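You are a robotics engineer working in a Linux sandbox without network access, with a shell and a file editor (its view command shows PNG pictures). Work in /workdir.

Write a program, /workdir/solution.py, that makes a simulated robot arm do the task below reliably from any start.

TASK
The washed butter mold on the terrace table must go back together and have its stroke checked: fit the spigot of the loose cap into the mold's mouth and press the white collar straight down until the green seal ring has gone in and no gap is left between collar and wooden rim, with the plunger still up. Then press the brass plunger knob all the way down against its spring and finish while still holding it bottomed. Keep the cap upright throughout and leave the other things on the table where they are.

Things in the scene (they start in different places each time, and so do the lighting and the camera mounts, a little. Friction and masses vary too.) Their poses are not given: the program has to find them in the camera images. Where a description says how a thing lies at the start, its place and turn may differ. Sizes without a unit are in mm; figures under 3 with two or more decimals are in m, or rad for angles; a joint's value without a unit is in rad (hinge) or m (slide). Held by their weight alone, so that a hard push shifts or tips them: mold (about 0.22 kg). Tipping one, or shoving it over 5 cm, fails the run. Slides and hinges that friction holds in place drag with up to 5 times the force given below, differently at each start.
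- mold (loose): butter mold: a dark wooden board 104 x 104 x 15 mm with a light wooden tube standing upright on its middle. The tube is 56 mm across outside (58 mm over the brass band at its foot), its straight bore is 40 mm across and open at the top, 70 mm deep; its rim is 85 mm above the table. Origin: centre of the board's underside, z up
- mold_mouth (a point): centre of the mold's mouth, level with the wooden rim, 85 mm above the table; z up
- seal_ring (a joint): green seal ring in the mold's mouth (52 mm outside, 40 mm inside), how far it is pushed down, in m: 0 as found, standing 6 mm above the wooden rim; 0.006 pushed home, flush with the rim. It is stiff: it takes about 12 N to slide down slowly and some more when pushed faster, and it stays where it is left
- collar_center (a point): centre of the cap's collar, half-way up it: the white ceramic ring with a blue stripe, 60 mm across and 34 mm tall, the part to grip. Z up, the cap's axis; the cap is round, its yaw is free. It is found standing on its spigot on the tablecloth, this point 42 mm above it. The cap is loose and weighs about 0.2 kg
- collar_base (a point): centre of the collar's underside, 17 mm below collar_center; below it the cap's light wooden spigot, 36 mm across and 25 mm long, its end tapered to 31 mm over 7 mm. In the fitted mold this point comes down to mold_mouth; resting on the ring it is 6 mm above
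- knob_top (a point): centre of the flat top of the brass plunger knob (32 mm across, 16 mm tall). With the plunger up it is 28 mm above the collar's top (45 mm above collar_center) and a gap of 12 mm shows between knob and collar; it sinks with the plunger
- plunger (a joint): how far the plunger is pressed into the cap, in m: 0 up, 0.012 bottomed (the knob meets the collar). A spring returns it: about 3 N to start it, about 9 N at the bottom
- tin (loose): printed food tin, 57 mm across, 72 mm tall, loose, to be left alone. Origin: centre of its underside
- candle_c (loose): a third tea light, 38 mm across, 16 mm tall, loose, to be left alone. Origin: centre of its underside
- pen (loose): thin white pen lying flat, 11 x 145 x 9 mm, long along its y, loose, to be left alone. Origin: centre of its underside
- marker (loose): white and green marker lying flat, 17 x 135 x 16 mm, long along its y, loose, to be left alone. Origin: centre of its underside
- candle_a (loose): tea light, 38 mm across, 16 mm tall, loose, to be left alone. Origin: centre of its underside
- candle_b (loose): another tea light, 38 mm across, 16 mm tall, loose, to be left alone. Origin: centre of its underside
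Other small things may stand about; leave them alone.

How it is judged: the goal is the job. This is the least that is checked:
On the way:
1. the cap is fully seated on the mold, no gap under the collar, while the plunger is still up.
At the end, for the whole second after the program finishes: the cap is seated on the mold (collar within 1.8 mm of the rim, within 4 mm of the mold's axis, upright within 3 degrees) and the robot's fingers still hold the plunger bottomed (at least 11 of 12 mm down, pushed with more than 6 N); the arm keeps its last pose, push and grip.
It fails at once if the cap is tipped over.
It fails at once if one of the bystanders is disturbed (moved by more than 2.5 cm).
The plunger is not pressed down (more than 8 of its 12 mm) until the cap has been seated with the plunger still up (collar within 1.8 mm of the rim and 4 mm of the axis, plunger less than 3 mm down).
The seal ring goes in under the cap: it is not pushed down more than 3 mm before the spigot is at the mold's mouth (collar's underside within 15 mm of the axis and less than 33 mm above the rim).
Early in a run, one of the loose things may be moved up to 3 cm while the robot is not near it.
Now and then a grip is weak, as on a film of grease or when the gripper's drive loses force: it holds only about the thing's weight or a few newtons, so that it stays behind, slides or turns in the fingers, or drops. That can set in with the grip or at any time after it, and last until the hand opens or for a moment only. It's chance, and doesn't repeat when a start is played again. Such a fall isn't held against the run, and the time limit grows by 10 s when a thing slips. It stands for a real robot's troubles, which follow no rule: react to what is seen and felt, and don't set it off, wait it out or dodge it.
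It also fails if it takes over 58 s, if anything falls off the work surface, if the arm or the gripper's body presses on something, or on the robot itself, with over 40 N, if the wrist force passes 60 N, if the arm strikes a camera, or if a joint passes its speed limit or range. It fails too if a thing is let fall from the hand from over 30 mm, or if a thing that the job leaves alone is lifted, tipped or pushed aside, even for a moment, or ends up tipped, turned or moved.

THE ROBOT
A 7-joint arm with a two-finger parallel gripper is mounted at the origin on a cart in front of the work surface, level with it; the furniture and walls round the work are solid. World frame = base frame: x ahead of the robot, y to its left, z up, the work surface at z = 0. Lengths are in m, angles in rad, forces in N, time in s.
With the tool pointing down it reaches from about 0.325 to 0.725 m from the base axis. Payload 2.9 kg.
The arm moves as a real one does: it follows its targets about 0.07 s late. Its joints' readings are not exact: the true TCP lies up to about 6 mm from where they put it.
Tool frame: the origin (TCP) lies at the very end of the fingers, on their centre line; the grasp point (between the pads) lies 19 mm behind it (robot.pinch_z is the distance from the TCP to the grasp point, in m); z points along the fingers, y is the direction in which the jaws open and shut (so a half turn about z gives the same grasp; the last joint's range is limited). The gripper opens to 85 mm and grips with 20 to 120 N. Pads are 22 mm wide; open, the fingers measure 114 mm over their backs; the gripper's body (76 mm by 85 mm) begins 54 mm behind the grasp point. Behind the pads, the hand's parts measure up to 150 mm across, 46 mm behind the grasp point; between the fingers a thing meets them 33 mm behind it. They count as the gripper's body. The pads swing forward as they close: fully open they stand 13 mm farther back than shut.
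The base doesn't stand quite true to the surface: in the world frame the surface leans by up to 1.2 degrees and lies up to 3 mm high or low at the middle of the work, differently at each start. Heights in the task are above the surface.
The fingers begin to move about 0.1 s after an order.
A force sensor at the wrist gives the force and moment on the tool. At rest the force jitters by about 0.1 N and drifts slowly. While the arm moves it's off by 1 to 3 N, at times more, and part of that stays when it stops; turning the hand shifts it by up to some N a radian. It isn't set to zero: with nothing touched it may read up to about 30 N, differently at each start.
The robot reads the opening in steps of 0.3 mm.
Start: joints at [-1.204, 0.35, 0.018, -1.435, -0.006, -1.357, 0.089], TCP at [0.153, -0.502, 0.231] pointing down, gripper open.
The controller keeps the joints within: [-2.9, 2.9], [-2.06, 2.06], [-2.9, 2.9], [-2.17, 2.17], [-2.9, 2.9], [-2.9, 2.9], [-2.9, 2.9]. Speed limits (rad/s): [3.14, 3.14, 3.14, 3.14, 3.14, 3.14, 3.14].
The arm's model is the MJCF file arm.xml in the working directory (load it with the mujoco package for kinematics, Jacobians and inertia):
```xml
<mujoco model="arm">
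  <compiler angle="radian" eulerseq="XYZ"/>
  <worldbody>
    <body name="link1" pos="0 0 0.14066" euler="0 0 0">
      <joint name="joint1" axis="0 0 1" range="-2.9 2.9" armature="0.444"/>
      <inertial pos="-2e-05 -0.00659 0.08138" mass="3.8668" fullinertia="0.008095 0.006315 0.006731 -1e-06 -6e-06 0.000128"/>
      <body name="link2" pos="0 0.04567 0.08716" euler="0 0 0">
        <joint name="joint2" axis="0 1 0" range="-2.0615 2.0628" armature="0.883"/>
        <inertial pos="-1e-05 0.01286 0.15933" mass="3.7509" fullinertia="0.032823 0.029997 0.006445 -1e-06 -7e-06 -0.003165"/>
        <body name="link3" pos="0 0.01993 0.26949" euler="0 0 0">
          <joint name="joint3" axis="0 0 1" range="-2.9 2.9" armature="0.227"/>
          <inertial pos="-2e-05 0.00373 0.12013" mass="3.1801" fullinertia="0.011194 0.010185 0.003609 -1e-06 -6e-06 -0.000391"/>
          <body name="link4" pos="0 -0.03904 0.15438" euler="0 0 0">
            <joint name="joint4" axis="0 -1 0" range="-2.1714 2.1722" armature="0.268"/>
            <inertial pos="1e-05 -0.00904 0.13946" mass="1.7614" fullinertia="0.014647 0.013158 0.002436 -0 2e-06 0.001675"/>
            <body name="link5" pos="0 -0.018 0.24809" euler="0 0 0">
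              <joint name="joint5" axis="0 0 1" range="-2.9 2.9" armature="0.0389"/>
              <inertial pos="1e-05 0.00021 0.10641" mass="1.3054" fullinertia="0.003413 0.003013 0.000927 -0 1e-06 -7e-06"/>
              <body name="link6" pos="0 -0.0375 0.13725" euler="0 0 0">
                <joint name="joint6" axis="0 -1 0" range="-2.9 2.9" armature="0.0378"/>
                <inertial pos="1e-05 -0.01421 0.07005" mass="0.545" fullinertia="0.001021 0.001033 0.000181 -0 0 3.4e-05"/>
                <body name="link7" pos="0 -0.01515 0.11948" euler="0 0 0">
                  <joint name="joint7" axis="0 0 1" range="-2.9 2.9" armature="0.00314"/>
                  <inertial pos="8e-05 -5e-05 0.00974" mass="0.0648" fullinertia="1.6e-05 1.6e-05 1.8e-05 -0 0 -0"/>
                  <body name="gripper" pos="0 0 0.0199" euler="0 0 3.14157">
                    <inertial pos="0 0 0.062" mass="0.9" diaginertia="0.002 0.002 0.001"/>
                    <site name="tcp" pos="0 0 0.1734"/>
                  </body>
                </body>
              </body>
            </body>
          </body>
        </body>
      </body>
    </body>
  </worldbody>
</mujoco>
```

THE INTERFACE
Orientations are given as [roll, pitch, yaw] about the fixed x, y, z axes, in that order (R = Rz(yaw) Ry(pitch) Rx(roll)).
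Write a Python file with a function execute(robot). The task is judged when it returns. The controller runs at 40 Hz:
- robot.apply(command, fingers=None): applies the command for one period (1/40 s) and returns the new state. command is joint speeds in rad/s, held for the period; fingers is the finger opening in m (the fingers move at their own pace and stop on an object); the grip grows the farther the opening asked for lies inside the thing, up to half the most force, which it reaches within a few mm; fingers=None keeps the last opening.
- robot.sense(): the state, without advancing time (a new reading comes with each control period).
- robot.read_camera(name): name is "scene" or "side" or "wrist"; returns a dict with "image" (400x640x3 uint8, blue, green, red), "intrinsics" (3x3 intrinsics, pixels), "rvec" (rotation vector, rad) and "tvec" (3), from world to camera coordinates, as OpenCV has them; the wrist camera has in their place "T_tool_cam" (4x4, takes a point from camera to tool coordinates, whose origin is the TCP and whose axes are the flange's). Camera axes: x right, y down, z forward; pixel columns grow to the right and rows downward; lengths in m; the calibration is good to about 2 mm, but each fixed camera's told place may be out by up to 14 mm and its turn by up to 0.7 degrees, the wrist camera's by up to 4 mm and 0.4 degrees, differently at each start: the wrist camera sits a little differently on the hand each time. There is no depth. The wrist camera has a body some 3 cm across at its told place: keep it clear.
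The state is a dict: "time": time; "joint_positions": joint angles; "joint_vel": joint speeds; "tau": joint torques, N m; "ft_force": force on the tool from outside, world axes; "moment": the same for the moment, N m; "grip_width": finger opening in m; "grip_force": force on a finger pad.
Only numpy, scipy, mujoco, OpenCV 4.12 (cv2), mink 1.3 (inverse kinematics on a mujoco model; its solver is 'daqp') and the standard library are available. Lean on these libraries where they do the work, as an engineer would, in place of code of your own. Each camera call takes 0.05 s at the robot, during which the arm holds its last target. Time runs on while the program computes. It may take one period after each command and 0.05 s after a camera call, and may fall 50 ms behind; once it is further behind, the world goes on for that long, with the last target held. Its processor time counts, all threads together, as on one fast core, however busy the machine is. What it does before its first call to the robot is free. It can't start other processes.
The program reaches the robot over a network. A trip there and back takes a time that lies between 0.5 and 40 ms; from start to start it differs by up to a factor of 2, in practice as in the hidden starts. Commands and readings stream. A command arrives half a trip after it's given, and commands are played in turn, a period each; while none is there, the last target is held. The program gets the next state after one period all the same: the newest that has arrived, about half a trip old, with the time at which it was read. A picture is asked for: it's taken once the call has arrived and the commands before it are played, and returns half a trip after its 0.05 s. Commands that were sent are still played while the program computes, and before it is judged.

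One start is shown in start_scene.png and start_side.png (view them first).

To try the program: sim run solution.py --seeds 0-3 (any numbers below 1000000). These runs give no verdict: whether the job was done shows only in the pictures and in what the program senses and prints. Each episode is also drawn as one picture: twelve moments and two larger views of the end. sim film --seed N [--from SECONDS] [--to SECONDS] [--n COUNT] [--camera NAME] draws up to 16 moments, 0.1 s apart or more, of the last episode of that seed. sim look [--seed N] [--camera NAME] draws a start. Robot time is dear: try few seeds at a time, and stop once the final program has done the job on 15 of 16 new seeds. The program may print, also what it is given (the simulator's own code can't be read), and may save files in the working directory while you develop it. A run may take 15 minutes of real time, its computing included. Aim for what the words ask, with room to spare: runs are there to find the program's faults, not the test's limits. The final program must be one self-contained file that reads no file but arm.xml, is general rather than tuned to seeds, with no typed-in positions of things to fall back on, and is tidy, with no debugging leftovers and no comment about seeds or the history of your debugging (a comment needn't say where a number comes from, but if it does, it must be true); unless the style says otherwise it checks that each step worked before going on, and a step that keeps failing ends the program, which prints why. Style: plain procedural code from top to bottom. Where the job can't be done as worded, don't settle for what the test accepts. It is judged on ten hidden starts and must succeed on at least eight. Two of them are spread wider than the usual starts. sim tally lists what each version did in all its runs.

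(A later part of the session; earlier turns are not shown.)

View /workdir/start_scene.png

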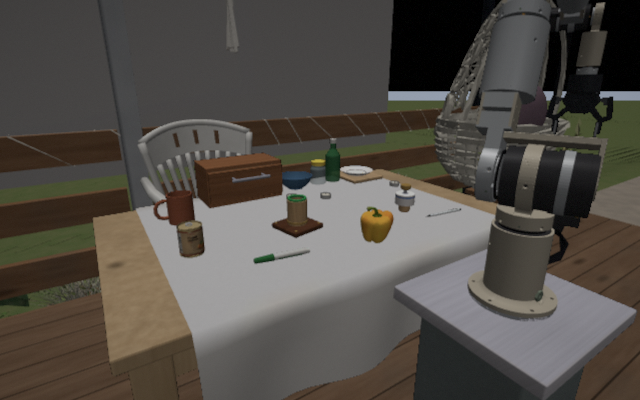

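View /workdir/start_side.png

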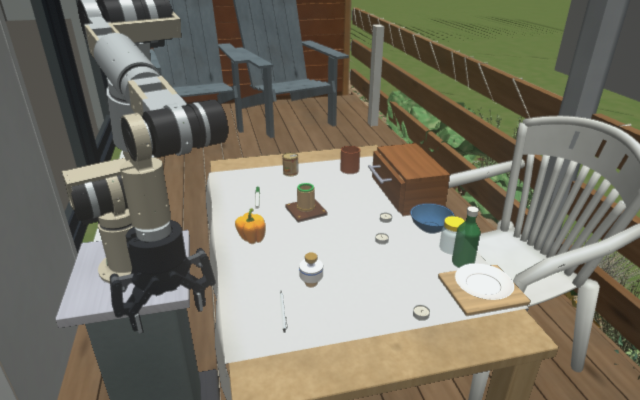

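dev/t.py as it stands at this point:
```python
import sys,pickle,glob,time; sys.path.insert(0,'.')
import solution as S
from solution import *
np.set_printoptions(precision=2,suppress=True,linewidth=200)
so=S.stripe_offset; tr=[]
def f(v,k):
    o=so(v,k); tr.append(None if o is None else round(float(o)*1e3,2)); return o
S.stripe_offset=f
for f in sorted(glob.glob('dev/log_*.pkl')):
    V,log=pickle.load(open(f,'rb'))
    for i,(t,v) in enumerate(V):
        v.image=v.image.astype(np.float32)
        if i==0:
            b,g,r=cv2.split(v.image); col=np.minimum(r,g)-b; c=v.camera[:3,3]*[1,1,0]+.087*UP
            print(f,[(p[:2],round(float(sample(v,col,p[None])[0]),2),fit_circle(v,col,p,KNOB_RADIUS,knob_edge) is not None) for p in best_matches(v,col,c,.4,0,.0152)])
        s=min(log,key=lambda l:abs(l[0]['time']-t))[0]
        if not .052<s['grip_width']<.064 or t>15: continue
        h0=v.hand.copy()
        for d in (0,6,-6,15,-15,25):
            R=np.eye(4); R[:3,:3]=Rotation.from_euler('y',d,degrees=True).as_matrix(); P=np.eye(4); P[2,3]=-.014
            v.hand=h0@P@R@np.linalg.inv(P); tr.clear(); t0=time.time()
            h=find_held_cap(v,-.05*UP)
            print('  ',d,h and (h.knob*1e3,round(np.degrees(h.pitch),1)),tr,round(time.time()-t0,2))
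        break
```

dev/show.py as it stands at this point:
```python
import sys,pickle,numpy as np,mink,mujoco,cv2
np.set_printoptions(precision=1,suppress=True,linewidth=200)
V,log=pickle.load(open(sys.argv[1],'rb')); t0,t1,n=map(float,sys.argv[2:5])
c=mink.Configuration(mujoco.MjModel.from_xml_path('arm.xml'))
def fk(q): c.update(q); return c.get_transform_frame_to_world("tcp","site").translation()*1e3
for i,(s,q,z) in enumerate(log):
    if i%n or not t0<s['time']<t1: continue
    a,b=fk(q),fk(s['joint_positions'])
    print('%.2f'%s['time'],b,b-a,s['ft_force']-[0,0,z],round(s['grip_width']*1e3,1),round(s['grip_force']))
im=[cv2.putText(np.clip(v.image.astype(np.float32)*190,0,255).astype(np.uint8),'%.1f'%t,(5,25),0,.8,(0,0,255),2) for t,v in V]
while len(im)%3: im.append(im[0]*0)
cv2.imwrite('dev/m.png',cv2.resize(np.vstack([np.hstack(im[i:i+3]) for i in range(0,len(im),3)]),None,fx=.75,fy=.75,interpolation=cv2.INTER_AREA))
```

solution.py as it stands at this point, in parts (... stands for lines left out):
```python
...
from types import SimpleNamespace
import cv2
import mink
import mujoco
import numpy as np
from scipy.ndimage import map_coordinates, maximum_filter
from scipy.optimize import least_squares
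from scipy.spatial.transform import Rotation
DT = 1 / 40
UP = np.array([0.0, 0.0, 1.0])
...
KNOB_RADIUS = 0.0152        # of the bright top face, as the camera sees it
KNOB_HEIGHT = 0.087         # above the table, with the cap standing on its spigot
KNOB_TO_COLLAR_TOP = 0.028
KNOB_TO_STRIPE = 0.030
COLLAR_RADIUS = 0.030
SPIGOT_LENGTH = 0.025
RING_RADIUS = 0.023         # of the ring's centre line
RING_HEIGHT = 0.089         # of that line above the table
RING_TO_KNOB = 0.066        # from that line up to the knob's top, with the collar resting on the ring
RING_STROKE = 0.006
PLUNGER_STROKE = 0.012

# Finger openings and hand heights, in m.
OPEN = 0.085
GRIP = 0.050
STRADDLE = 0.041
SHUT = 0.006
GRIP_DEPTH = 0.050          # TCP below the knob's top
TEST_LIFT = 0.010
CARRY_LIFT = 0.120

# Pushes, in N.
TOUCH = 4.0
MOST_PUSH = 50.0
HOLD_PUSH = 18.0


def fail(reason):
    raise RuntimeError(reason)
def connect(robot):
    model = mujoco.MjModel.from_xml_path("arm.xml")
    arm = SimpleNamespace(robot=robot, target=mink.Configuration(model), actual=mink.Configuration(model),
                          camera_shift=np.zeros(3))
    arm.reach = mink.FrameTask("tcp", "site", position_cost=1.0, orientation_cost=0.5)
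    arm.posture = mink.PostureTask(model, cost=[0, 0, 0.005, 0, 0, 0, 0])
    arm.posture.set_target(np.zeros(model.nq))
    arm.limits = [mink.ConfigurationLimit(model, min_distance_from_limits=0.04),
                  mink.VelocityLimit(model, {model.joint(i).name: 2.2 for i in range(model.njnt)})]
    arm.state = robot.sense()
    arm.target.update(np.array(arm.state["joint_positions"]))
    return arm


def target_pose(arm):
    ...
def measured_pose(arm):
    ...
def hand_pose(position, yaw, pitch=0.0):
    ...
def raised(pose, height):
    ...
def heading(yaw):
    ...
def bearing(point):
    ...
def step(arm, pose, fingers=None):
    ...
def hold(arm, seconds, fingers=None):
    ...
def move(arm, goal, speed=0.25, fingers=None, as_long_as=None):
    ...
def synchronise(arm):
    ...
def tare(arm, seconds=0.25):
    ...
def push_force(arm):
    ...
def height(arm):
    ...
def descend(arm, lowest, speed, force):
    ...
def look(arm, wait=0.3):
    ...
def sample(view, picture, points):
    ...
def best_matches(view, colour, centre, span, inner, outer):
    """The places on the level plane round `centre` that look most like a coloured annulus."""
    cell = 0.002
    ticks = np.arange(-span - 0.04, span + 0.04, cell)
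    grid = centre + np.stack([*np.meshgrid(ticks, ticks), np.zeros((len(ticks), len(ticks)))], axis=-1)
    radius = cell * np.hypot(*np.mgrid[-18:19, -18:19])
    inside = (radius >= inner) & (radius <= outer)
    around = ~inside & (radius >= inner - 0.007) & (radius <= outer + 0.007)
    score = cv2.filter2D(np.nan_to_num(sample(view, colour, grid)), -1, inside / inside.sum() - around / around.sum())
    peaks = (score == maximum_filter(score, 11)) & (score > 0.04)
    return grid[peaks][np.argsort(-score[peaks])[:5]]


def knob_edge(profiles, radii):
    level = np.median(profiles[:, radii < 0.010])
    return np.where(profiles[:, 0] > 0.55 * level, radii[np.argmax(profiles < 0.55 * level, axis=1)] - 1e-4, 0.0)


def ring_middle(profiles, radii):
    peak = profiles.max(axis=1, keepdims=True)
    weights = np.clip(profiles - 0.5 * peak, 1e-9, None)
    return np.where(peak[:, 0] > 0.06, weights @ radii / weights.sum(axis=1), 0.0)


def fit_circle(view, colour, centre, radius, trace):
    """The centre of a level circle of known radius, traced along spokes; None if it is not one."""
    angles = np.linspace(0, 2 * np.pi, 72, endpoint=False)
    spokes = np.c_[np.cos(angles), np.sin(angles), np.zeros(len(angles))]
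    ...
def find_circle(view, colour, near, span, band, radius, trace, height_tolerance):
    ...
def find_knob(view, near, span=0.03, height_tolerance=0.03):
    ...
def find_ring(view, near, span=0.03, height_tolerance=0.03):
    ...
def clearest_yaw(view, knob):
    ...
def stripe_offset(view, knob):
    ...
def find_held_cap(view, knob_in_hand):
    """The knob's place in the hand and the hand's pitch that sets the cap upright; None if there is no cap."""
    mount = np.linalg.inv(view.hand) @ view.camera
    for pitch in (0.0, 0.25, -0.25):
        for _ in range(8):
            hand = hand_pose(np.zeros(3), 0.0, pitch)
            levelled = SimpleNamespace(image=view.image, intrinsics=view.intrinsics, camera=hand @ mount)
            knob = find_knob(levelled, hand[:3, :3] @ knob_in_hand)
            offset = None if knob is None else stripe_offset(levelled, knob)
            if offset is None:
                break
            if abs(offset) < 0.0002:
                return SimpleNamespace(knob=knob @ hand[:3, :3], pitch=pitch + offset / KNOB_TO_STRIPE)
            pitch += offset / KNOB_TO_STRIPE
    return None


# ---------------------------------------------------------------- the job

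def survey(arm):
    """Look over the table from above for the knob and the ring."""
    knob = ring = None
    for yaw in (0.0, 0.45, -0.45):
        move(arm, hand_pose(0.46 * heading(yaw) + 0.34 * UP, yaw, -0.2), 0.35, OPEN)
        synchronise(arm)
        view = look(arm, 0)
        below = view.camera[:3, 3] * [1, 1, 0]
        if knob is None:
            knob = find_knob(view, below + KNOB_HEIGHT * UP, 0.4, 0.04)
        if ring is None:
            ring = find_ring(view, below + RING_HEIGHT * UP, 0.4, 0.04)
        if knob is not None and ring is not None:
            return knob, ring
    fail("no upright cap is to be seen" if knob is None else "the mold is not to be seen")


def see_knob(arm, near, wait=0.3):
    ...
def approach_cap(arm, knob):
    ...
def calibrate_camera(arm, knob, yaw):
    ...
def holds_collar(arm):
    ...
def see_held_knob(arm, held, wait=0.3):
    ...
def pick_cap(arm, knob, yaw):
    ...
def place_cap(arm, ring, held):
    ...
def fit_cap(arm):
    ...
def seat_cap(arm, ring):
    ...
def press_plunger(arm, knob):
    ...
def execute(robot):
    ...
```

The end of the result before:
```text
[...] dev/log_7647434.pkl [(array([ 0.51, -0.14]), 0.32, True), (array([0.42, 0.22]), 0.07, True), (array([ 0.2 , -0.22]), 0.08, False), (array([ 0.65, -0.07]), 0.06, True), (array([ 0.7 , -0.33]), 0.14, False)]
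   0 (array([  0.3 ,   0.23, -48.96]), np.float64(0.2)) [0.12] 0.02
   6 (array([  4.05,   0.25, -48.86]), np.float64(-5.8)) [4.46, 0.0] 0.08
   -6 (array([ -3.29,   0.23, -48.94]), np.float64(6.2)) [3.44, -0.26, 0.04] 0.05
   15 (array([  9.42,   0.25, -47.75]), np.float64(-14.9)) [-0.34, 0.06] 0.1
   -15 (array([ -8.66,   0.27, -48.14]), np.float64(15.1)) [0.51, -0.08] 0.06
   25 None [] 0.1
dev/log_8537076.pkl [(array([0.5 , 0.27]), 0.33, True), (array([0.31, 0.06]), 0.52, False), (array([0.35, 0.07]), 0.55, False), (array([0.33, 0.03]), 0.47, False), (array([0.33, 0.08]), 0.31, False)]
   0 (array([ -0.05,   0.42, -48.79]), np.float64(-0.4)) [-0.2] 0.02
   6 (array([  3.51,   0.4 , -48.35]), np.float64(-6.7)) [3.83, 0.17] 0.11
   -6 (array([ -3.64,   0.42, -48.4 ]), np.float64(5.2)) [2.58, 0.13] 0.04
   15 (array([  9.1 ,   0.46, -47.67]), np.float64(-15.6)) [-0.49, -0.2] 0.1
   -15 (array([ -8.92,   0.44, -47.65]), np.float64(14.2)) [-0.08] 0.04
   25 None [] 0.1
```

```bash
cd /workdir; python - <<'E'
s=open('solution.py').read()
def rep(a,b):
    global s
    assert s.count(a)==1,a
    s=s.replace(a,b)
rep('''    score = cv2.filter2D(np.nan_to_num(sample(view, colour, grid)), -1, inside / inside.sum() - around / around.sum())
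    peaks = (score == maximum_filter(score, 11)) & (score > 0.04)
    return grid[peaks][np.argsort(-score[peaks])[:5]]
''','''    plan = np.clip(np.nan_to_num(sample(view, colour, grid)), 0, 0.2)
    score = cv2.filter2D(plan, -1, inside / inside.sum() - around / around.sum())
    peaks = (score == maximum_filter(score, 11)) & (score > 0.04)
    return grid[peaks][np.argsort(-score[peaks])[:10]]
''')
rep('''def knob_edge(profiles, radii):
    level = np.median(profiles[:, radii < 0.010])
    return np.where(profiles[:, 0] > 0.55 * level, radii[np.argmax(profiles < 0.55 * level, axis=1)] - 1e-4, 0.0)


def ring_middle(profiles, radii):
''','''def knob_edge(profiles, radii):
    """On each spoke, the radius at which the brass ends; 0 where there is no brass."""
    level = np.median(profiles[:, radii < 0.010])
    brass = profiles > 0.55 * level
    return np.where(brass[:, 0] & (level > 0.11), radii[np.argmin(brass, axis=1)] - 1e-4, 0.0)


def ring_middle(profiles, radii):
    """On each spoke, the radius of the middle of the green; 0 where there is no green."""
''')
rep("for pitch in (0.0, 0.25, -0.25):","for pitch in (0.0, 0.2, -0.2, 0.45, -0.45):")
rep('''                          camera_shift=np.zeros(3))''','''                          camera_shift=np.zeros(3), force_zero=0.0)''')
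s=s[:s.index('def survey(arm)')]
s+='''def survey(arm, ring=None):
    """Look over the table from above for the knob and, unless it is known, the ring."""
    knob = None
    for yaw in (0.0, 0.45, -0.45):
        move(arm, hand_pose(0.46 * heading(yaw) + 0.34 * UP, yaw, -0.2), 0.35, OPEN)
        synchronise(arm)
        view = look(arm, 0)
        below = view.camera[:3, 3] * [1, 1, 0]
        if knob is None:
            knob = find_knob(view, below + KNOB_HEIGHT * UP, 0.4, 0.04)
        if ring is None:
            ring = find_ring(view, below + RING_HEIGHT * UP, 0.4, 0.04)
        if knob is not None and ring is not None:
            return knob, ring
    fail("no upright cap is to be seen" if knob is None else "the mold is not to be seen")


def see_knob(arm, near, wait=0.3):
    """Where the knob is now, and the view that shows it."""
    for _ in range(3):
        view = look(arm, wait)
        knob = find_knob(view, near, 0.05)
        if knob is not None:
            return knob, view
    fail("the cap is not upright where it should be")


def inspect_cap(arm, knob):
    """Look straight down on the cap. The knob's place and a yaw that keeps the fingers off its neighbours."""
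    move(arm, hand_pose(knob - 0.045 * heading(bearing(knob)) + 0.10 * UP, bearing(knob)))
    knob, view = see_knob(arm, knob)
    return knob, clearest_yaw(view, knob)


def calibrate_camera(arm, knob, yaw):
    """Two views of the knob a quarter turn apart show how far the camera sits from its told place."""
    across = yaw - np.copysign(np.pi / 2, yaw - bearing(knob))
    for _ in range(3):
        move(arm, hand_pose(knob + HOVER * UP, across))
        first, first_view = see_knob(arm, knob)
        move(arm, hand_pose(knob + HOVER * UP, yaw))
        synchronise(arm)
        second, second_view = see_knob(arm, first, 0)
        error = np.linalg.solve((first_view.hand - second_view.hand)[:2, :2], (first - second)[:2])
        stayed_put = np.linalg.norm((second - knob)[:2]) < 0.006
        knob = second
        if stayed_put and np.linalg.norm(error) < 0.009:
            arm.camera_shift[:2] -= error
            return second - second_view.hand[:3, :2] @ error
    fail("the views of the cap do not agree")


def holds_collar(arm):
    return 0.052 < arm.state["grip_width"] < 0.064


def pose_to_set(knob, yaw, held, gripped):
    """The hand's pose that has the held cap upright, as it was when gripped, with its knob at `knob`."""
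    pose = hand_pose(knob, yaw, held.pitch - gripped.pitch)
    pose[:3, 3] -= pose[:3, :3] @ held.knob
    return pose


def pick_cap(arm, knob, yaw):
    """Grip the collar and lift the cap. How it lies in the hand, or None with the cap left on the table."""
    move(arm, hand_pose(knob + HOVER * UP, yaw))
    move(arm, hand_pose(knob - (GRIP_DEPTH - 0.012) * UP, yaw), 0.08)
    knob, _ = see_knob(arm, knob, 0.2)
    grip = hand_pose(knob - GRIP_DEPTH * UP, yaw)
    move(arm, grip, 0.03)
    hold(arm, 0.2)
    hold(arm, 0.5, GRIP)
    gripped = find_held_cap(look(arm, 0), -GRIP_DEPTH * UP)
    if gripped is None or not holds_collar(arm) or arm.state["grip_force"] < FIRM_GRIP:
        return None
    for lift in (TEST_LIFT, CARRY_LIFT):
        if not move(arm, raised(grip, lift), 0.12, as_long_as=holds_collar):
            return None
        held = find_held_cap(look(arm, 0.25), gripped.knob)
        if held is None or np.linalg.norm(held.knob - gripped.knob) > 0.002 or arm.state["grip_force"] < FIRM_GRIP:
            down = pose_to_set(knob, yaw, held or gripped, gripped)
            move(arm, raised(down, min(0.006, height(arm) - down[2, 3])), 0.12, as_long_as=holds_collar)
            tare(arm)
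            if holds_collar(arm):
                descend(arm, down[2, 3] - 0.001, 0.015, TOUCH)
            return None
    return gripped


def place_cap(arm, ring, gripped):
    """Carry the cap over and lower its spigot into the mouth. The ring's place, and whether the cap rests on it."""
    yaw = bearing(ring)
    beside = hand_pose(ring * [1, 1, 0] - 0.06 * heading(yaw) + target_pose(arm)[2, 3] * UP, yaw)
    for _ in range(3):
        if not move(arm, beside, 0.2, as_long_as=holds_collar):
            return ring, False
        view = look(arm, 0.5)
        seen, held = find_ring(view, ring, 0.05), find_held_cap(view, gripped.knob)
        if not holds_collar(arm):
            return ring, False
        if seen is None or held is None:
            beside[:3, 3] -= 0.02 * heading(yaw)
            continue
        ring = seen
        rest = pose_to_set(ring + RING_TO_KNOB * UP, yaw, held, gripped)
        above = raised(rest, SPIGOT_LENGTH + 0.012)
        if not move(arm, above, 0.1, as_long_as=holds_collar):
            return ring, False
        tare(arm, 0.5)
        if not holds_collar(arm):
            return ring, False
        if not descend(arm, rest[2, 3] + 0.008, 0.02, TOUCH):
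            descend(arm, rest[2, 3] - 0.006, 0.008, TOUCH)
        if rests_on_ring(arm, ring):
            return ring, True
        print("The spigot did not go in; aiming again.")
        move(arm, raised(above, 0.015), 0.05)
    fail("the spigot does not go into the mouth")


def rests_on_ring(arm, ring):
    knob = find_knob(look(arm, 0.1), ring + RING_TO_KNOB * UP)
    return knob is not None and np.linalg.norm((knob - ring)[:2]) < 0.008 and abs(knob[2] - ring[2] - RING_TO_KNOB + 0.002) < 0.009


def fit_cap(arm):
    """Get the cap from the table on to the ring, gripping again whenever it slips. The ring's place."""
    knob, ring = survey(arm)
    knob, yaw = inspect_cap(arm, knob)
    knob = calibrate_camera(arm, knob, yaw)
    for _ in range(4):
        gripped = pick_cap(arm, knob, yaw)
        if gripped is not None:
            ring, placed = place_cap(arm, ring, gripped)
            if placed:
                return ring
        print("The grip did not hold; looking for the cap.")
        hold(arm, 0.5, OPEN)
        move(arm, raised(target_pose(arm), max(0.0, knob[2] + HOVER - height(arm))), 0.15)
        if gripped is not None and rests_on_ring(arm, ring):
            return ring
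        seen = find_knob(look(arm), knob, 0.08)
        if seen is None or np.linalg.norm(seen - knob) > 0.010:
            seen, yaw = inspect_cap(arm, survey(arm, ring)[0] if seen is None else seen)
        knob = seen
    fail("the cap keeps slipping")


def seat_cap(arm, ring):
    """Push the collar home with a fingertip on each side of the knob. The knob's place."""
    hold(arm, 0.5, OPEN)
    loose = None
    knob, _ = see_knob(arm, ring + RING_TO_KNOB * UP, 0)
    for _ in range(2):
        clear = hand_pose(knob - (KNOB_TO_COLLAR_TOP - 0.008) * UP, bearing(ring))
        move(arm, clear, fingers=OPEN)
        hold(arm, 0.3, STRADDLE)
        if loose is None:
            loose, _ = see_knob(arm, knob, 0.1)
        tare(arm)
        stopped = False
        if descend(arm, clear[2, 3] - 0.022, 0.012, TOUCH):
            touched = height(arm)
            descend(arm, touched - RING_STROKE / 2, 0.006, MOST_PUSH)
            drag = push_force(arm)
            stopped = descend(arm, touched - 2 * RING_STROKE, 0.006, min(drag + 16, MOST_PUSH))
            hold(arm, 0.2)
        move(arm, clear, 0.04)
        knob, _ = see_knob(arm, knob)
        # A cap that dropped in may have sunk the ring already, so its height over the mold counts too.
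        sunk = max(loose[2], ring[2] + RING_TO_KNOB) - knob[2]
        if stopped and sunk > RING_STROKE - 0.0015:
            return knob
    fail("a gap stays under the collar")


def press_plunger(arm, knob):
    """Push the knob to the end of its stroke with the shut fingers and stay there."""
    above = hand_pose(knob + 0.010 * UP, bearing(knob))
    for _ in range(2):
        move(arm, above)
        hold(arm, 0.4, SHUT)
        tare(arm)
        if not descend(arm, knob[2] - 0.012, 0.012, 2.5):
            continue
        touched = height(arm)
        bottomed = descend(arm, touched - PLUNGER_STROKE - 0.005, 0.008, HOLD_PUSH)
        hold(arm, 0.5)
        stroke = touched - height(arm)
        if bottomed and stroke > PLUNGER_STROKE - 0.003 and push_force(arm) > 0.75 * HOLD_PUSH:
            print(f"Plunger held down {1e3 * stroke:.1f} mm with {push_force(arm):.0f} N.")
            return
    fail("the plunger does not go to the bottom")


def execute(robot):
    arm = connect(robot)
    try:
        ring = fit_cap(arm)
        knob = seat_cap(arm, ring)
        press_plunger(arm, knob)
    except RuntimeError as reason:
        print(f"Stopped: {reason}.")
'''
rep('''TEST_LIFT = 0.010
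''','''HOVER = 0.035               # TCP above the knob's top
TEST_LIFT = 0.010
''')
rep('''# Pushes, in N.
''','''# Forces, in N.
FIRM_GRIP = 20.0
''')
rep('''        if stopped and sunk > RING_STROKE - 0.0015:
''','''        if stopped and sunk > RING_STROKE - 0.0015:
            print(f"Cap seated: pushed {1e3 * (loose[2] - knob[2]):.1f} mm down to a hard stop.")
''')
open('solution.py','w').write(s)
E
python dev/t.py | grep -v '^   \(6\|-6\|15\|-15\|0\) ' | cut -c1-330
cat > dev/inject.py <<'E'

# development-only faults, chosen by a counter file
_mode=open('dev/mode').read().strip(); _n={'pick':0,'place':0}
_hold=hold; _move=move; _pick=pick_cap; _place=place_cap; _fh=find_held_cap
def find_held_cap(v,k):
    h=_fh(v,k); print('held',h and (h.knob,round(np.degrees(h.pitch),1))); return h
def pick_cap(arm,knob,yaw):
    global hold
    _n['pick']+=1
    if 'behind' in _mode and _n['pick']==1:
        def h(arm,s,f=None):
            r=_hold(arm,s,f); return r
        def m(arm,goal,speed=.25,fingers=None,as_long_as=None):
            if as_long_as and not _n.get('w'): _n['w']=1; _hold(arm,.3,.0615)
            return _move(arm,goal,speed,fingers,as_long_as)
        globals()['move']=m
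        try: return _pick(arm,knob,yaw)
        finally: globals()['move']=_move
    if 'tilt' in _mode:
        _move(arm,hand_pose(knob+HOVER*UP,yaw)); knob,_=see_knob(arm,knob)
        g=hand_pose(knob-.033*UP,yaw,.17); g[:3,3]+=g[:3,:3]@[0,0,.008]
        _move(arm,g,.05); _hold(arm,.5); _hold(arm,.6,GRIP); _move(arm,hand_pose(knob+.07*UP,yaw),.1)
        return SimpleNamespace(knob=np.array([0,0,-.05]),pitch=0.)
    return _pick(arm,knob,yaw)
def place_cap(arm,ring,g):
    global tare
    _n['place']+=1
    if 'dropin' in _mode and _n['place']==1:
        _tare=tare
        def t(arm,s=.25):
            global tare
            tare=_tare; _hold(arm,.4); _hold(arm,.3,.066); _hold(arm,.3,GRIP); _tare(arm,s)
        tare=t
    return _place(arm,ring,g)
E
cat solution.py dev/inject.py dev/wrap.py > dev_run.py; echo behind tilt > dev/mode; sim run dev_run.py --seeds 20;  echo dropin > dev/mode; sim run dev_run.py --seeds 21
```

```text
dev/log_13393880.pkl [(array([ 0.63, -0.15]), 0.28, True), (array([0.55, 0.38]), 0.2, False), (array([0.57, 0.36]), 0.19, False), (array([ 0.71, -0.33]), 0.14, False), (array([ 0.71, -0.4 ]), 0.14, False), (array([0.66, 0.13]), 0.05, False), (array([ 0.69, -0.13]), 0.04, False), (array([ 0.67, -0.24]), 0.04, False), (array([0.2 
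dev/log_14512824.pkl [(array([ 0.55, -0.18]), 0.24, True), (array([0.52, 0.39]), 0.2, False), (array([0.32, 0.03]), 0.38, False), (array([0.33, 0.08]), 0.25, False), (array([0.54, 0.39]), 0.21, False), (array([0.3 , 0.05]), 0.43, False), (array([0.35, 0.03]), 0.33, False), (array([0.35, 0.07]), 0.42, False), (array([ 0.64, -0.07
   25 (array([ 16.57,   0.66, -46.7 ]), np.float64(-23.6)) [1.32, -0.18] 0.19
dev/log_1971086.pkl [(array([ 0.56, -0.13]), 0.29, True), (array([0.32, 0.02]), 0.42, False), (array([0.33, 0.08]), 0.29, False), (array([0.3 , 0.05]), 0.48, False), (array([0.36, 0.03]), 0.38, False), (array([ 0.7 , -0.32]), 0.14, False), (array([0.36, 0.06]), 0.45, False), (array([ 0.7 , -0.39]), 0.14, False), (array([0.7 , 0.
   25 (array([ 14.88,   0.06, -45.56]), np.float64(-25.4)) [0.19] 0.18
dev/log_2681386.pkl [(array([ 0.51, -0.17]), 0.19, True), (array([0.48, 0.4 ]), 0.19, False), (array([0.45, 0.4 ]), 0.19, False), (array([0.32, 0.03]), 0.45, False), (array([0.33, 0.09]), 0.3, False), (array([0.36, 0.04]), 0.41, False), (array([0.3 , 0.06]), 0.5, False), (array([0.36, 0.06]), 0.48, False), (array([0.2 , 0.29]), 
   25 (array([ 15.45,   0.16, -44.31]), np.float64(-26.7)) [-0.59, 0.1] 0.16
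dev/log_4252914.pkl [(array([0.51, 0.12]), 0.23, True), (array([0.56, 0.4 ]), 0.17, False), (array([ 0.7 , -0.31]), 0.14, False), (array([0.21, 0.31]), 0.09, False), (array([ 0.69, -0.11]), 0.05, False), (array([ 0.62, -0.26]), 0.04, False), (array([0.67, 0.07]), 0.05, False), (array([ 0.29, -0.32]), 0.16, False), (array([ 0.2, 
   25 (array([ 15.62,   1.14, -45.99]), np.float64(-25.2)) [0.41, -0.11] 0.17
dev/log_7647434.pkl [(array([ 0.51, -0.14]), 0.32, True), (array([ 0.7 , -0.33]), 0.14, False), (array([ 0.65, -0.07]), 0.06, False), (array([0.68, 0.13]), 0.06, False), (array([ 0.67, -0.27]), 0.05, False), (array([ 0.3 , -0.33]), 0.16, False), (array([ 0.2 , -0.22]), 0.08, False), (array([0.21, 0.28]), 0.08, False), (array([0.
   25 (array([ 15.27,   0.26, -45.69]), np.float64(-24.8)) [0.58, -0.07] 0.17
dev/log_8537076.pkl [(array([0.5 , 0.27]), 0.33, True), (array([0.33, 0.03]), 0.47, False), (array([0.36, 0.03]), 0.43, False), (array([0.33, 0.08]), 0.32, False), (array([0.46, 0.39]), 0.19, False), (array([0.48, 0.39]), 0.2, False), (array([0.48, 0.37]), 0.19, False), (array([0.68, 0.06]), 0.06, False), (array([0.37, 0.06]), 0
   25 (array([ 14.69,   0.42, -45.46]), np.float64(-25.8)) [0.01] 0.14
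seed 20: ran (38.26 s, 0.29 s of it while the program computed)
  peaks (forces smoothed over 0.04 s; joint_speed as a share of its limit): {'wrist_N': 12.07, 'joint_speed': 0.67}
  printed:
    held (array([ 0.0005,  0.0008, -0.0501]), np.float64(0.9))
    held (array([ 0.002 ,  0.0006, -0.0421]), np.float64(0.9))
    The grip did not hold; looking for the cap.
    held (array([-0.0033,  0.0011, -0.0416]), np.float64(11.1))
    The spigot did not go in; aiming again.
    held (array([-0.0029,  0.0012, -0.0422]), np.float64(10.9))
    The spigot did not go in; aiming again.
    held (array([-0.0032,  0.0011, -0.0418]), np.float64(11.0))
    The spigot did not go in; aiming again.
    Stopped: the spigot does not go into the mouth.
    after 1s: push [0.6, -0.5, -0.2, -0.2, -0.0]
    dev/log_359119.pkl
seed 20 drawn, picture: /workdir/pics/film_11_20.png
1 run
seed 21: ran (32.86 s, 0.1 s of it while the program computed)
  peaks (forces smoothed over 0.04 s; joint_speed as a share of its limit): {'wrist_N': 29.0, 'joint_speed': 0.67}
  printed:
    held (array([-0.0006,  0.    , -0.0476]), np.float64(-1.9))
    held (array([-0.0005,  0.    , -0.0477]), np.float64(-1.7))
    held (array([-0.0006, -0.    , -0.0475]), np.float64(-1.7))
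    held (array([-0.0001,  0.0001, -0.0479]), np.float64(-2.5))
    The grip did not hold; looking for the cap.
    Cap seated: pushed 4.4 mm down to a hard stop.
    Plunger held down 12.3 mm with 21 N.
    after 1s: push [20.5, 20.5, 20.6, 20.5, 20.5]
    dev/log_13006174.pkl
seed 21 drawn, picture: /workdir/pics/film_12_21.png
1 run
```

```bash
cd /workdir; python dev/show.py dev/log_359119.pkl 20 26 4
```

View /workdir/dev/m.png

```text
20.07 [ 404.7 -110.   125.5] [0.7 0.2 1.5] [ 6.3 -4.4  0. ] 84.9 0
20.25 [ 404.3 -110.4  124.6] [ 0.4 -0.2  0.7] [ 6.4 -4.2 -0.1] 84.9 0
20.35 [ 404.2 -110.5  124.2] [ 0.2 -0.4  0.9] [ 6.4 -4.5  0.2] 84.9 0
20.45 [ 404.  -110.6  123.3] [ 0.  -0.4  2. ] [ 6.  -4.2  0. ] 84.9 0
20.55 [ 404.2 -110.6  121.2] [ 0.4 -0.5  3.8] [ 6.3 -4.1 -0. ] 84.9 0
20.65 [ 404.1 -110.7  117.2] [ 0.4 -0.6  5.6] [ 6.6 -5.4 -0.6] 84.9 0
20.75 [ 404.  -110.5  111.3] [ 0.4 -0.4  7.2] [ 6.4 -4.5 -0.5] 84.9 0
20.85 [ 404.4 -110.5  103.6] [ 1.  -0.5  8.3] [ 5.1 -4.6  0.3] 84.9 0
20.95 [ 404.5 -110.6   94.9] [ 1.2 -0.5  8.8] [ 6.3 -5.4  0.6] 84.9 0
21.05 [ 404.  -110.5   85.4] [ 0.9 -0.5  8.8] [ 6.1 -5.6  1.2] 84.9 0
21.15 [ 403.7 -110.2   76.1] [ 0.8 -0.2  8.1] [ 6.8 -4.3  0.9] 84.9 0
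21.25 [ 403.4 -110.1   67.4] [ 0.6 -0.2  6.9] [ 6.6 -4.3 -0.4] 84.9 0
21.35 [ 403.2 -110.    60. ] [ 0.5 -0.1  5.3] [ 6.1 -4.6  1.2] 84.9 0
21.45 [ 403.1 -109.9   54.3] [ 0.5 -0.   3.5] [ 6.6 -4.  -0.3] 84.9 0
21.55 [ 403.  -109.8   50.5] [0.4 0.1 1.7] [ 6.9 -4.3  0.1] 84.9 0
21.65 [ 403.  -109.7   48.5] [0.4 0.2 0.4] [ 6.5 -4.5  0.1] 84.9 0
21.75 [ 403.  -109.7   48. ] [ 0.4  0.2 -0.1] [ 6.7 -4.6  0.5] 84.9 0
21.85 [ 403.  -109.7   48. ] [ 0.5  0.2 -0.1] [ 6.8 -4.5  0.7] 84.9 0
21.95 [ 403.  -109.7   48. ] [ 0.5  0.2 -0.1] [ 6.6 -4.6  0.7] 84.9 0
22.05 [ 403.  -109.7   48. ] [ 0.5  0.2 -0.1] [ 6.7 -4.5  0.8] 84.9 0
22.15 [ 403.  -109.7   48. ] [ 0.5  0.2 -0.1] [ 6.6 -4.4  0.7] 84.9 0
22.25 [ 403.  -109.7   48. ] [ 0.5  0.2 -0.1] [ 6.7 -4.4  0.7] 84.9 0
22.35 [ 403.  -109.7   48. ] [ 0.5  0.2 -0.1] [ 6.8 -4.7  0.6] 83.7 0
22.45 [ 403.  -109.7   48. ] [ 0.4  0.1 -0.1] [ 6.8 -4.6  0.6] 70.6 0
22.55 [ 402.7 -109.9   48.7] [ 0.2 -0.1  0.6] [ 6.2 -5.2  7.9] 56.6 66
22.65 [ 403.  -109.9   48.8] [ 0.5 -0.   0.7] [ 7.1 -3.5  8.8] 56.6 62
22.75 [ 403.  -109.9   48.8] [ 0.4 -0.   0.7] [ 6.9 -3.6  7.9] 56.6 62
22.85 [ 403.  -109.9   48.8] [ 0.4 -0.   0.6] [ 7.1 -3.6  8.2] 56.6 62
22.95 [ 403.  -109.9   48.8] [ 0.4 -0.  -1.6] [ 7.  -3.6  8.2] 56.6 62
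23.05 [ 403.2 -109.9   49. ] [ 0.5 -0.  -8.1] [ 7.1 -3.9 -0.4] 56.3 63
23.15 [ 404.5 -110.3   55.2] [  1.7  -0.3 -13.7] [ 8.1 -4.4 -3.2] 56.3 64
23.25 [ 404.1 -110.5   67.8] [  1.1  -0.5 -17.3] [ 6.6 -4.7 -2.1] 56.3 64
23.35 [ 404.4 -110.5   84.2] [  1.2  -0.5 -19.3] [ 5.4 -5.1 -3.5] 56.3 64
23.45 [ 404.8 -110.1  102.9] [  1.3  -0.  -19.1] [ 6.6 -4.5 -1.6] 56.3 64
23.55 [ 405.  -110.2  121.6] [  1.4  -0.1 -16.5] [ 5.8 -4.9 -1.7] 56.3 64
23.65 [ 404.4 -110.2  137.4] [  0.7  -0.  -12.6] [ 6.8 -4.5 -1.6] 56.3 64
23.75 [ 403.5 -110.4  148.7] [-0.3 -0.2 -8. ] [ 5.1 -5.  -2.4] 56.3 64
23.85 [ 402.9 -110.5  155.3] [-1.  -0.4 -3.6] [ 6.6 -5.1 -1.7] 56.3 64
23.95 [ 402.7 -110.6  157.5] [-1.2 -0.5 -1.5] [ 6.3 -4.6 -2.3] 56.3 64
24.05 [ 402.8 -110.4  157.7] [-1.4 -3.5 -1.2] [ 6.7 -4.8 -2.8] 56.3 64
24.15 [ 403.6 -107.7  158.4] [ -1.5 -10.9  -0.6] [ 6.7 -5.2 -2.7] 56.3 64
24.25 [ 405.5 -100.1  160.1] [ -1.4 -22.2   1.2] [ 6.6 -5.4 -2.3] 56.3 64
24.35 [407.8 -81.7 160.7] [ -1.7 -30.7   1.8] [ 6.9 -5.5 -3.2] 56.3 64
24.45 [410.6 -54.4 160.8] [ -2.1 -36.6   1.8] [ 7.3 -5.3 -2.7] 56.3 64
24.55 [413.6 -20.8 160.8] [ -2.5 -39.7   1.8] [ 5.2 -5.8 -2.7] 56.3 64
24.65 [414.3  15.9 160.8] [ -5.2 -39.6   1.8] [ 5.6 -4.7 -4.6] 56.3 64
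24.75 [418.2  54.7 160.9] [ -4.5 -34.1   2. ] [ 6.2 -6.3 -1.7] 56.3 64
24.85 [421.4  92.8 161. ] [ -3.9 -22.9   2.1] [ 6.2 -6.2 -3.2] 56.3 64
24.95 [423.8 119.5 161. ] [ -3.2 -14.9   2.1] [ 6.  -6.3 -1.1] 56.3 64
25.05 [425.1 139.8 161. ] [-3.  -4.8  2. ] [ 5.5 -4.7 -2.3] 56.3 64
25.15 [426.2 149.3 160.7] [-2.1  1.5  1.7] [ 6.4 -5.4 -2.7] 56.3 64
25.25 [427.3 150.3 160.1] [-1.   2.4  1.1] [ 6.4 -6.4 -2.1] 56.3 64
25.35 [428.1 148.4 159.6] [-0.2  0.5  0.6] [ 6.7 -6.4 -2.7] 56.3 64
25.45 [429.3 145.3 159.3] [ 1.  -2.6  0.3] [ 7.3 -7.9 -2.1] 56.3 64
25.55 [428.9 145.  159. ] [ 0.6 -3.   0.1] [ 6.7 -6.8 -2.2] 56.3 64
25.65 [428.7 145.7 158.9] [ 0.4 -2.2 -0.1] [ 6.3 -6.6 -2.5] 56.3 64
25.83 [429.  145.3 159. ] [ 0.7 -2.6  0.1] [ 6.6 -6.5 -2.3] 56.3 64
25.93 [429.1 145.4 159. ] [-2.6 -3.5  0.8] [ 6.2 -6.4 -2. ] 56.3 64
```

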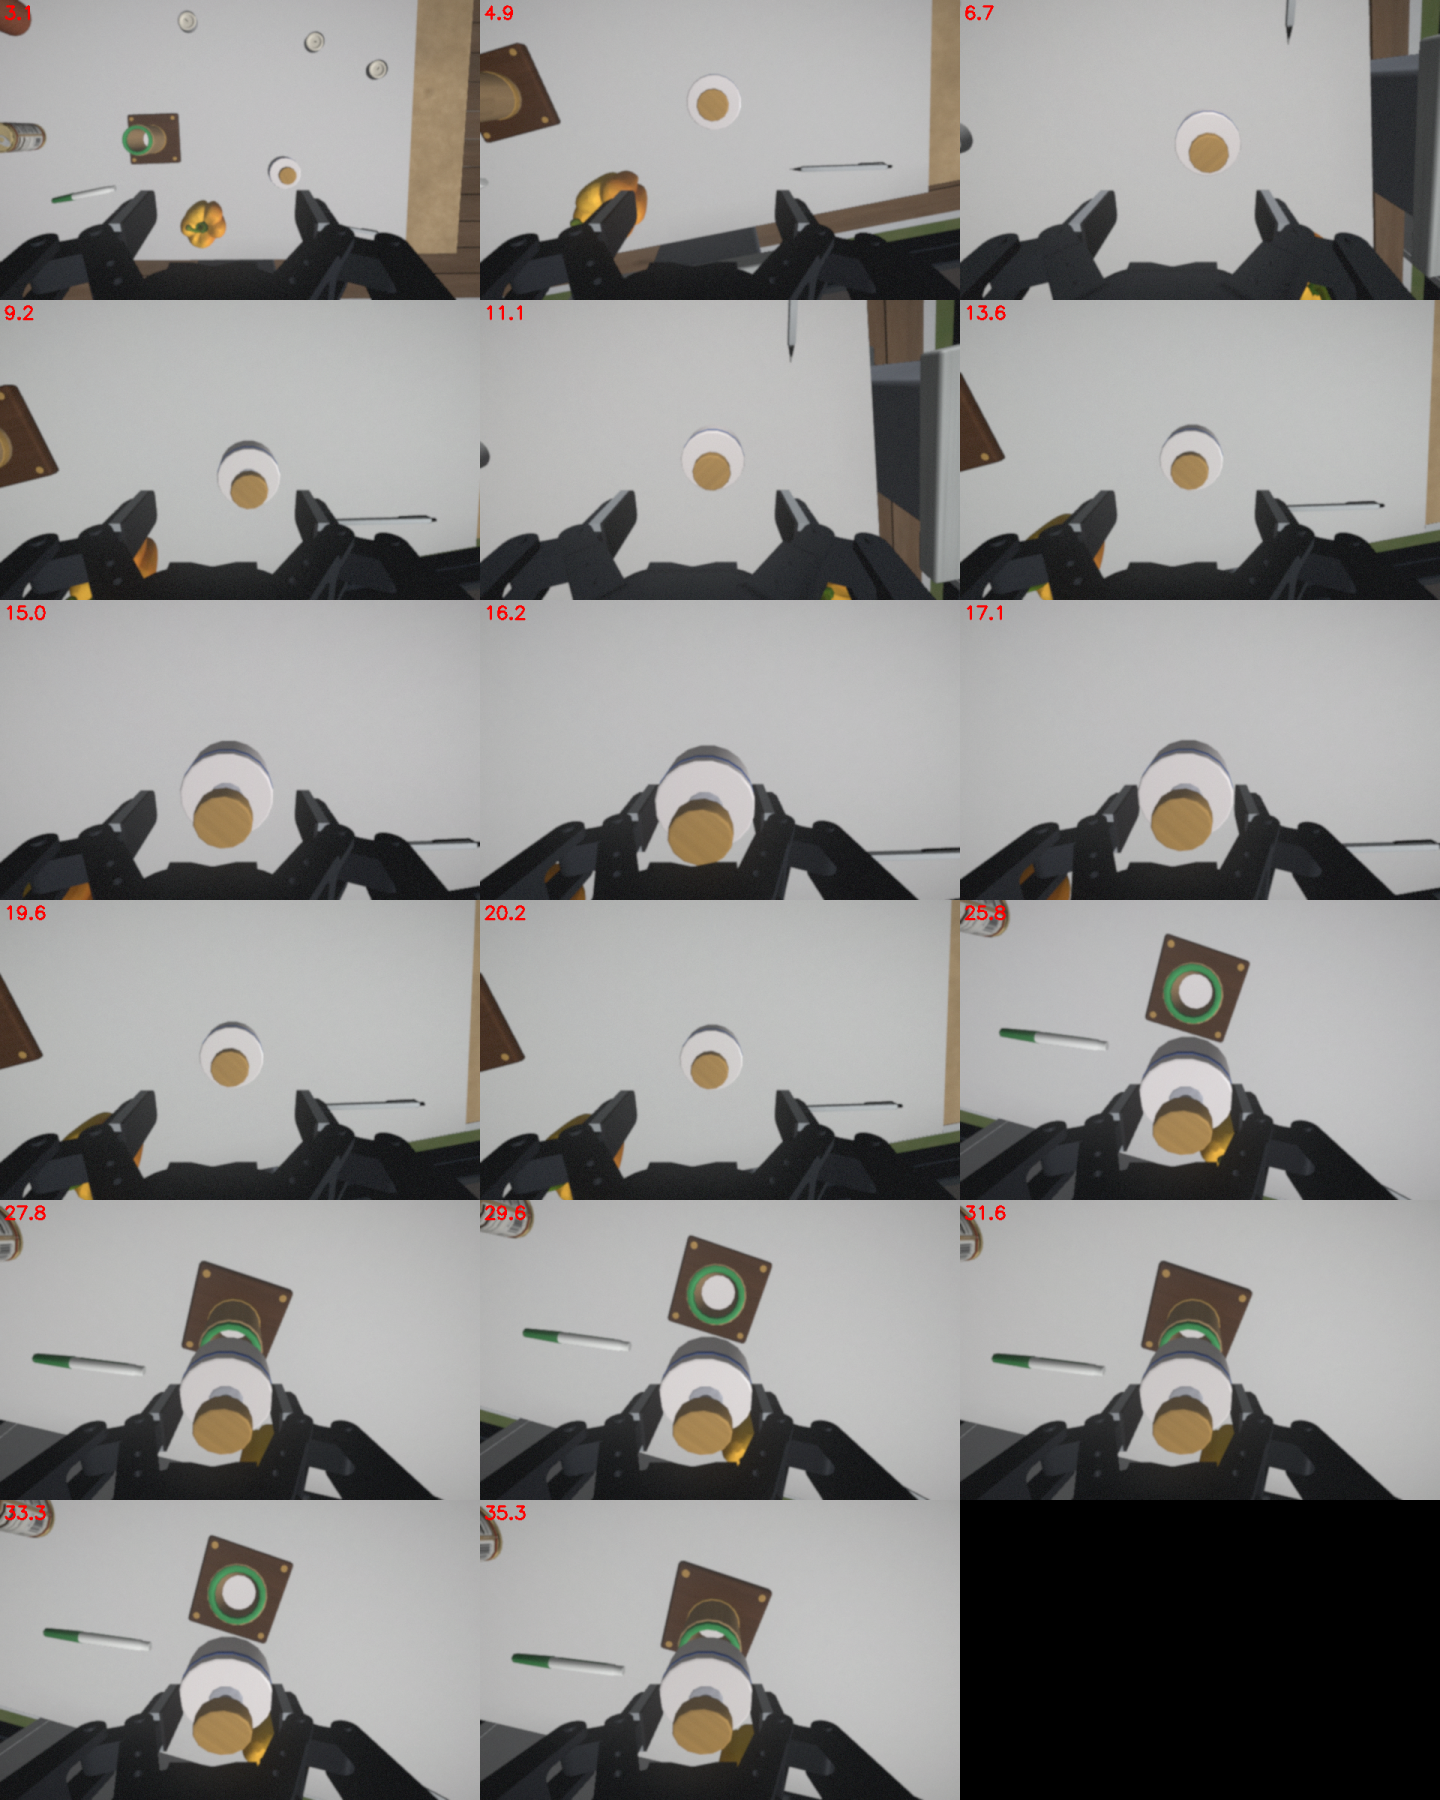

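```bash
cd /workdir; python dev/show.py dev/log_359119.pkl 26 28 2; python - <<'E'
import pickle,cv2,numpy as np
V,_=pickle.load(open('dev/log_359119.pkl','rb'))
cr=[V[2][1].image[135:265,265:395],V[4][1].image[150:280,255:385],V[5][1].image[155:285,240:370],V[12][1].image[225:355,235:365]]
cr=[cv2.resize(np.clip(c.astype(np.float32)*200,0,255).astype(np.uint8),None,fx=4,fy=4,interpolation=cv2.INTER_CUBIC) for c in cr]
cv2.imwrite('dev/m2.png',np.vstack([np.hstack(cr[:2]),np.hstack(cr[2:])]))
i=V[4][1].image.astype(np.float32); print(np.c_[i[195:260:2,308],(np.minimum(i[...,1],i[...,2])-i[...,0])[195:260:2,308]].round(2))
E
```

View /workdir/dev/m2.png

```text
26.03 [432.8 146.9 158.6] [-9.8 -4.8  2.7] [ 5.7 -7.9 -1.5] 56.3 64
26.08 [437.1 148.9 157.8] [-13.1  -4.9   3.4] [ 5.6 -8.1 -1.9] 56.3 64
26.13 [443.2 151.5 156.5] [-15.1  -4.4   3.9] [ 5.2 -7.  -2.5] 56.3 64
26.18 [450.7 154.4 154.9] [-15.3  -3.5   3.8] [ 4.5 -6.3 -1.7] 56.3 64
26.23 [459.7 157.3 152.9] [-12.6  -2.3   3.1] [ 6.6 -5.8 -1. ] 56.3 64
26.28 [467.6 158.6 151. ] [-9.3 -2.2  2.2] [ 6.9 -5.8 -0.4] 56.3 64
26.33 [474.4 158.9 149.1] [-5.1 -2.7  0.8] [ 7.4 -7.  -2.6] 56.3 64
26.38 [479.7 157.6 147.7] [-0.6 -4.2 -0.4] [ 8.7 -8.4 -2.3] 56.3 64
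26.43 [482.2 157.4 147. ] [ 1.9 -4.4 -1. ] [ 7.3 -7.1 -2.2] 56.3 64
26.48 [482.3 160.  146.8] [ 2.  -1.8 -1.3] [ 7.6 -4.6 -2.6] 56.3 64
26.53 [481.5 161.4 147.2] [ 1.2 -0.3 -0.9] [ 6.8 -6.4 -1.4] 56.3 64
26.58 [481.1 162.3 147.5] [ 0.8  0.5 -0.6] [ 6.8 -6.5 -1.5] 56.3 64
26.63 [480.8 162.5 147.4] [ 0.5  0.7 -0.7] [ 6.5 -6.3 -1.9] 56.3 64
26.68 [480.8 162.2 147.5] [ 0.5  0.4 -0.6] [ 6.9 -6.5 -1.4] 56.3 64
26.73 [480.9 161.6 147.5] [ 0.6 -0.2 -0.6] [ 6.9 -6.5 -2. ] 56.3 64
26.78 [481.2 160.6 147.6] [ 0.9 -1.2 -0.5] [ 7.3 -6.6 -1.6] 56.3 64
26.83 [481.6 159.2 147.5] [ 1.3 -2.6 -0.6] [ 6.9 -6.2 -2. ] 56.3 64
26.88 [481.5 158.9 147.6] [ 1.3 -2.8 -0.5] [ 6.9 -7.6 -1.6] 56.3 64
26.93 [481.  160.3 147.5] [ 0.7 -1.5 -0.1] [ 6.5 -6.4 -0.1] 56.3 64
26.98 [481.  160.8 147.6] [ 0.7 -0.9  1. ] [ 7.2 -6.1  0.4] 56.3 64
27.03 [480.9 160.7 147.5] [ 0.6 -1.   1.9] [ 7.1 -6.2 -0.3] 56.3 64
27.08 [481.1 160.3 147.5] [ 0.8 -1.5  2.9] [ 6.8 -6.2 -0. ] 56.3 64
27.13 [481.9 159.7 147.4] [ 1.6 -2.1  3.8] [ 7.2 -6.9 -0.1] 56.3 64
27.18 [482.6 160.3 146.9] [ 2.4 -1.5  4.3] [ 6.7 -7.   0.3] 56.3 64
27.23 [482.9 161.1 146. ] [ 2.6 -0.7  4.4] [ 6.8 -6.7  0.2] 56.3 64
27.28 [482.6 161.  144.6] [ 2.3 -0.7  4. ] [ 6.5 -6.9 -0.1] 56.3 64
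27.33 [482.3 160.7 143.1] [ 2.  -1.1  3.5] [ 6.8 -7.3 -0. ] 56.3 64
27.38 [481.9 160.9 141.7] [ 1.6 -0.9  3.1] [ 6.8 -6.4 -0. ] 56.3 64
27.43 [481.6 161.1 140.4] [ 1.3 -0.7  2.8] [ 6.7 -6.3  0.1] 56.3 64
27.48 [481.3 161.2 139.1] [ 1.1 -0.6  2.5] [ 6.8 -6.4  0.2] 56.3 64
27.53 [481.1 161.3 137.9] [ 0.9 -0.4  2.3] [ 6.7 -6.4 -0.1] 56.3 64
27.58 [481.1 161.4 136.9] [ 0.8 -0.3  2.3] [ 7.2 -6.4  3.5] 56.3 64
27.63 [481.6 161.6 136.5] [ 1.3 -0.1  2.4] [ 7.8 -6.3  6.5] 56.3 65
27.68 [482.  161.8 136.1] [1.7 0.  2. ] [ 8.6 -6.1  9.8] 56.3 65
27.82 [482.1 161.9 135.9] [1.8 0.1 1.8] [ 8.7 -6.3  9.9] 56.3 65
27.87 [482.1 161.9 135.9] [1.8 0.1 1.6] [ 8.6 -6.2  9.8] 56.3 65
27.92 [482.1 161.9 135.9] [1.8 0.1 0.6] [ 8.6 -6.2  9.8] 56.3 65
27.97 [482.1 161.9 135.9] [ 1.8  0.1 -1.6] [ 8.6 -6.2  9.9] 56.3 65
[[ 1.09  1.11  1.13  0.01]
 [ 1.09  1.09  1.12  0.  ]
 [ 1.07  1.08  1.11  0.01]
 [ 1.01  1.02  1.05  0.01]
 [ 0.61  0.74  0.86  0.14]
 [ 0.46  0.69  0.84  0.22]
 [ 0.48  0.75  0.92  0.27]
 [ 0.49  0.76  0.96  0.27]
 [ 0.47  0.72  0.9   0.25]
 [ 0.48  0.74  0.91  0.26]
 [ 0.47  0.73  0.9   0.26]
 [ 0.47  0.71  0.89  0.24]
 [ 0.47  0.72  0.89  0.25]
 [ 0.46  0.71  0.88  0.25]
 [ 0.45  0.71  0.87  0.26]
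 [ 0.46  0.71  0.88  0.25]
 [ 0.46  0.7   0.87  0.24]
 [ 0.46  0.71  0.87  0.25]
 [ 0.45  0.69  0.87  0.24]
 [ 0.47  0.71  0.88  0.24]
 [ 0.43  0.69  0.86  0.26]
 [ 0.45  0.69  0.87  0.24]
 [ 0.44  0.68  0.84  0.24]
 [ 0.47  0.69  0.86  0.22]
 [ 0.46  0.69  0.85  0.22]
 [ 0.44  0.67  0.83  0.23]
 [ 0.46  0.69  0.87  0.23]
 [ 0.45  0.7   0.86  0.25]
 [ 0.49  0.72  0.87  0.23]
 [ 0.68  0.79  0.88  0.11]
 [ 0.96  0.98  0.99  0.02]
 [ 0.98  0.99  1.    0.01]
 [ 1.01  1.01  1.02 -0.  ]]
```

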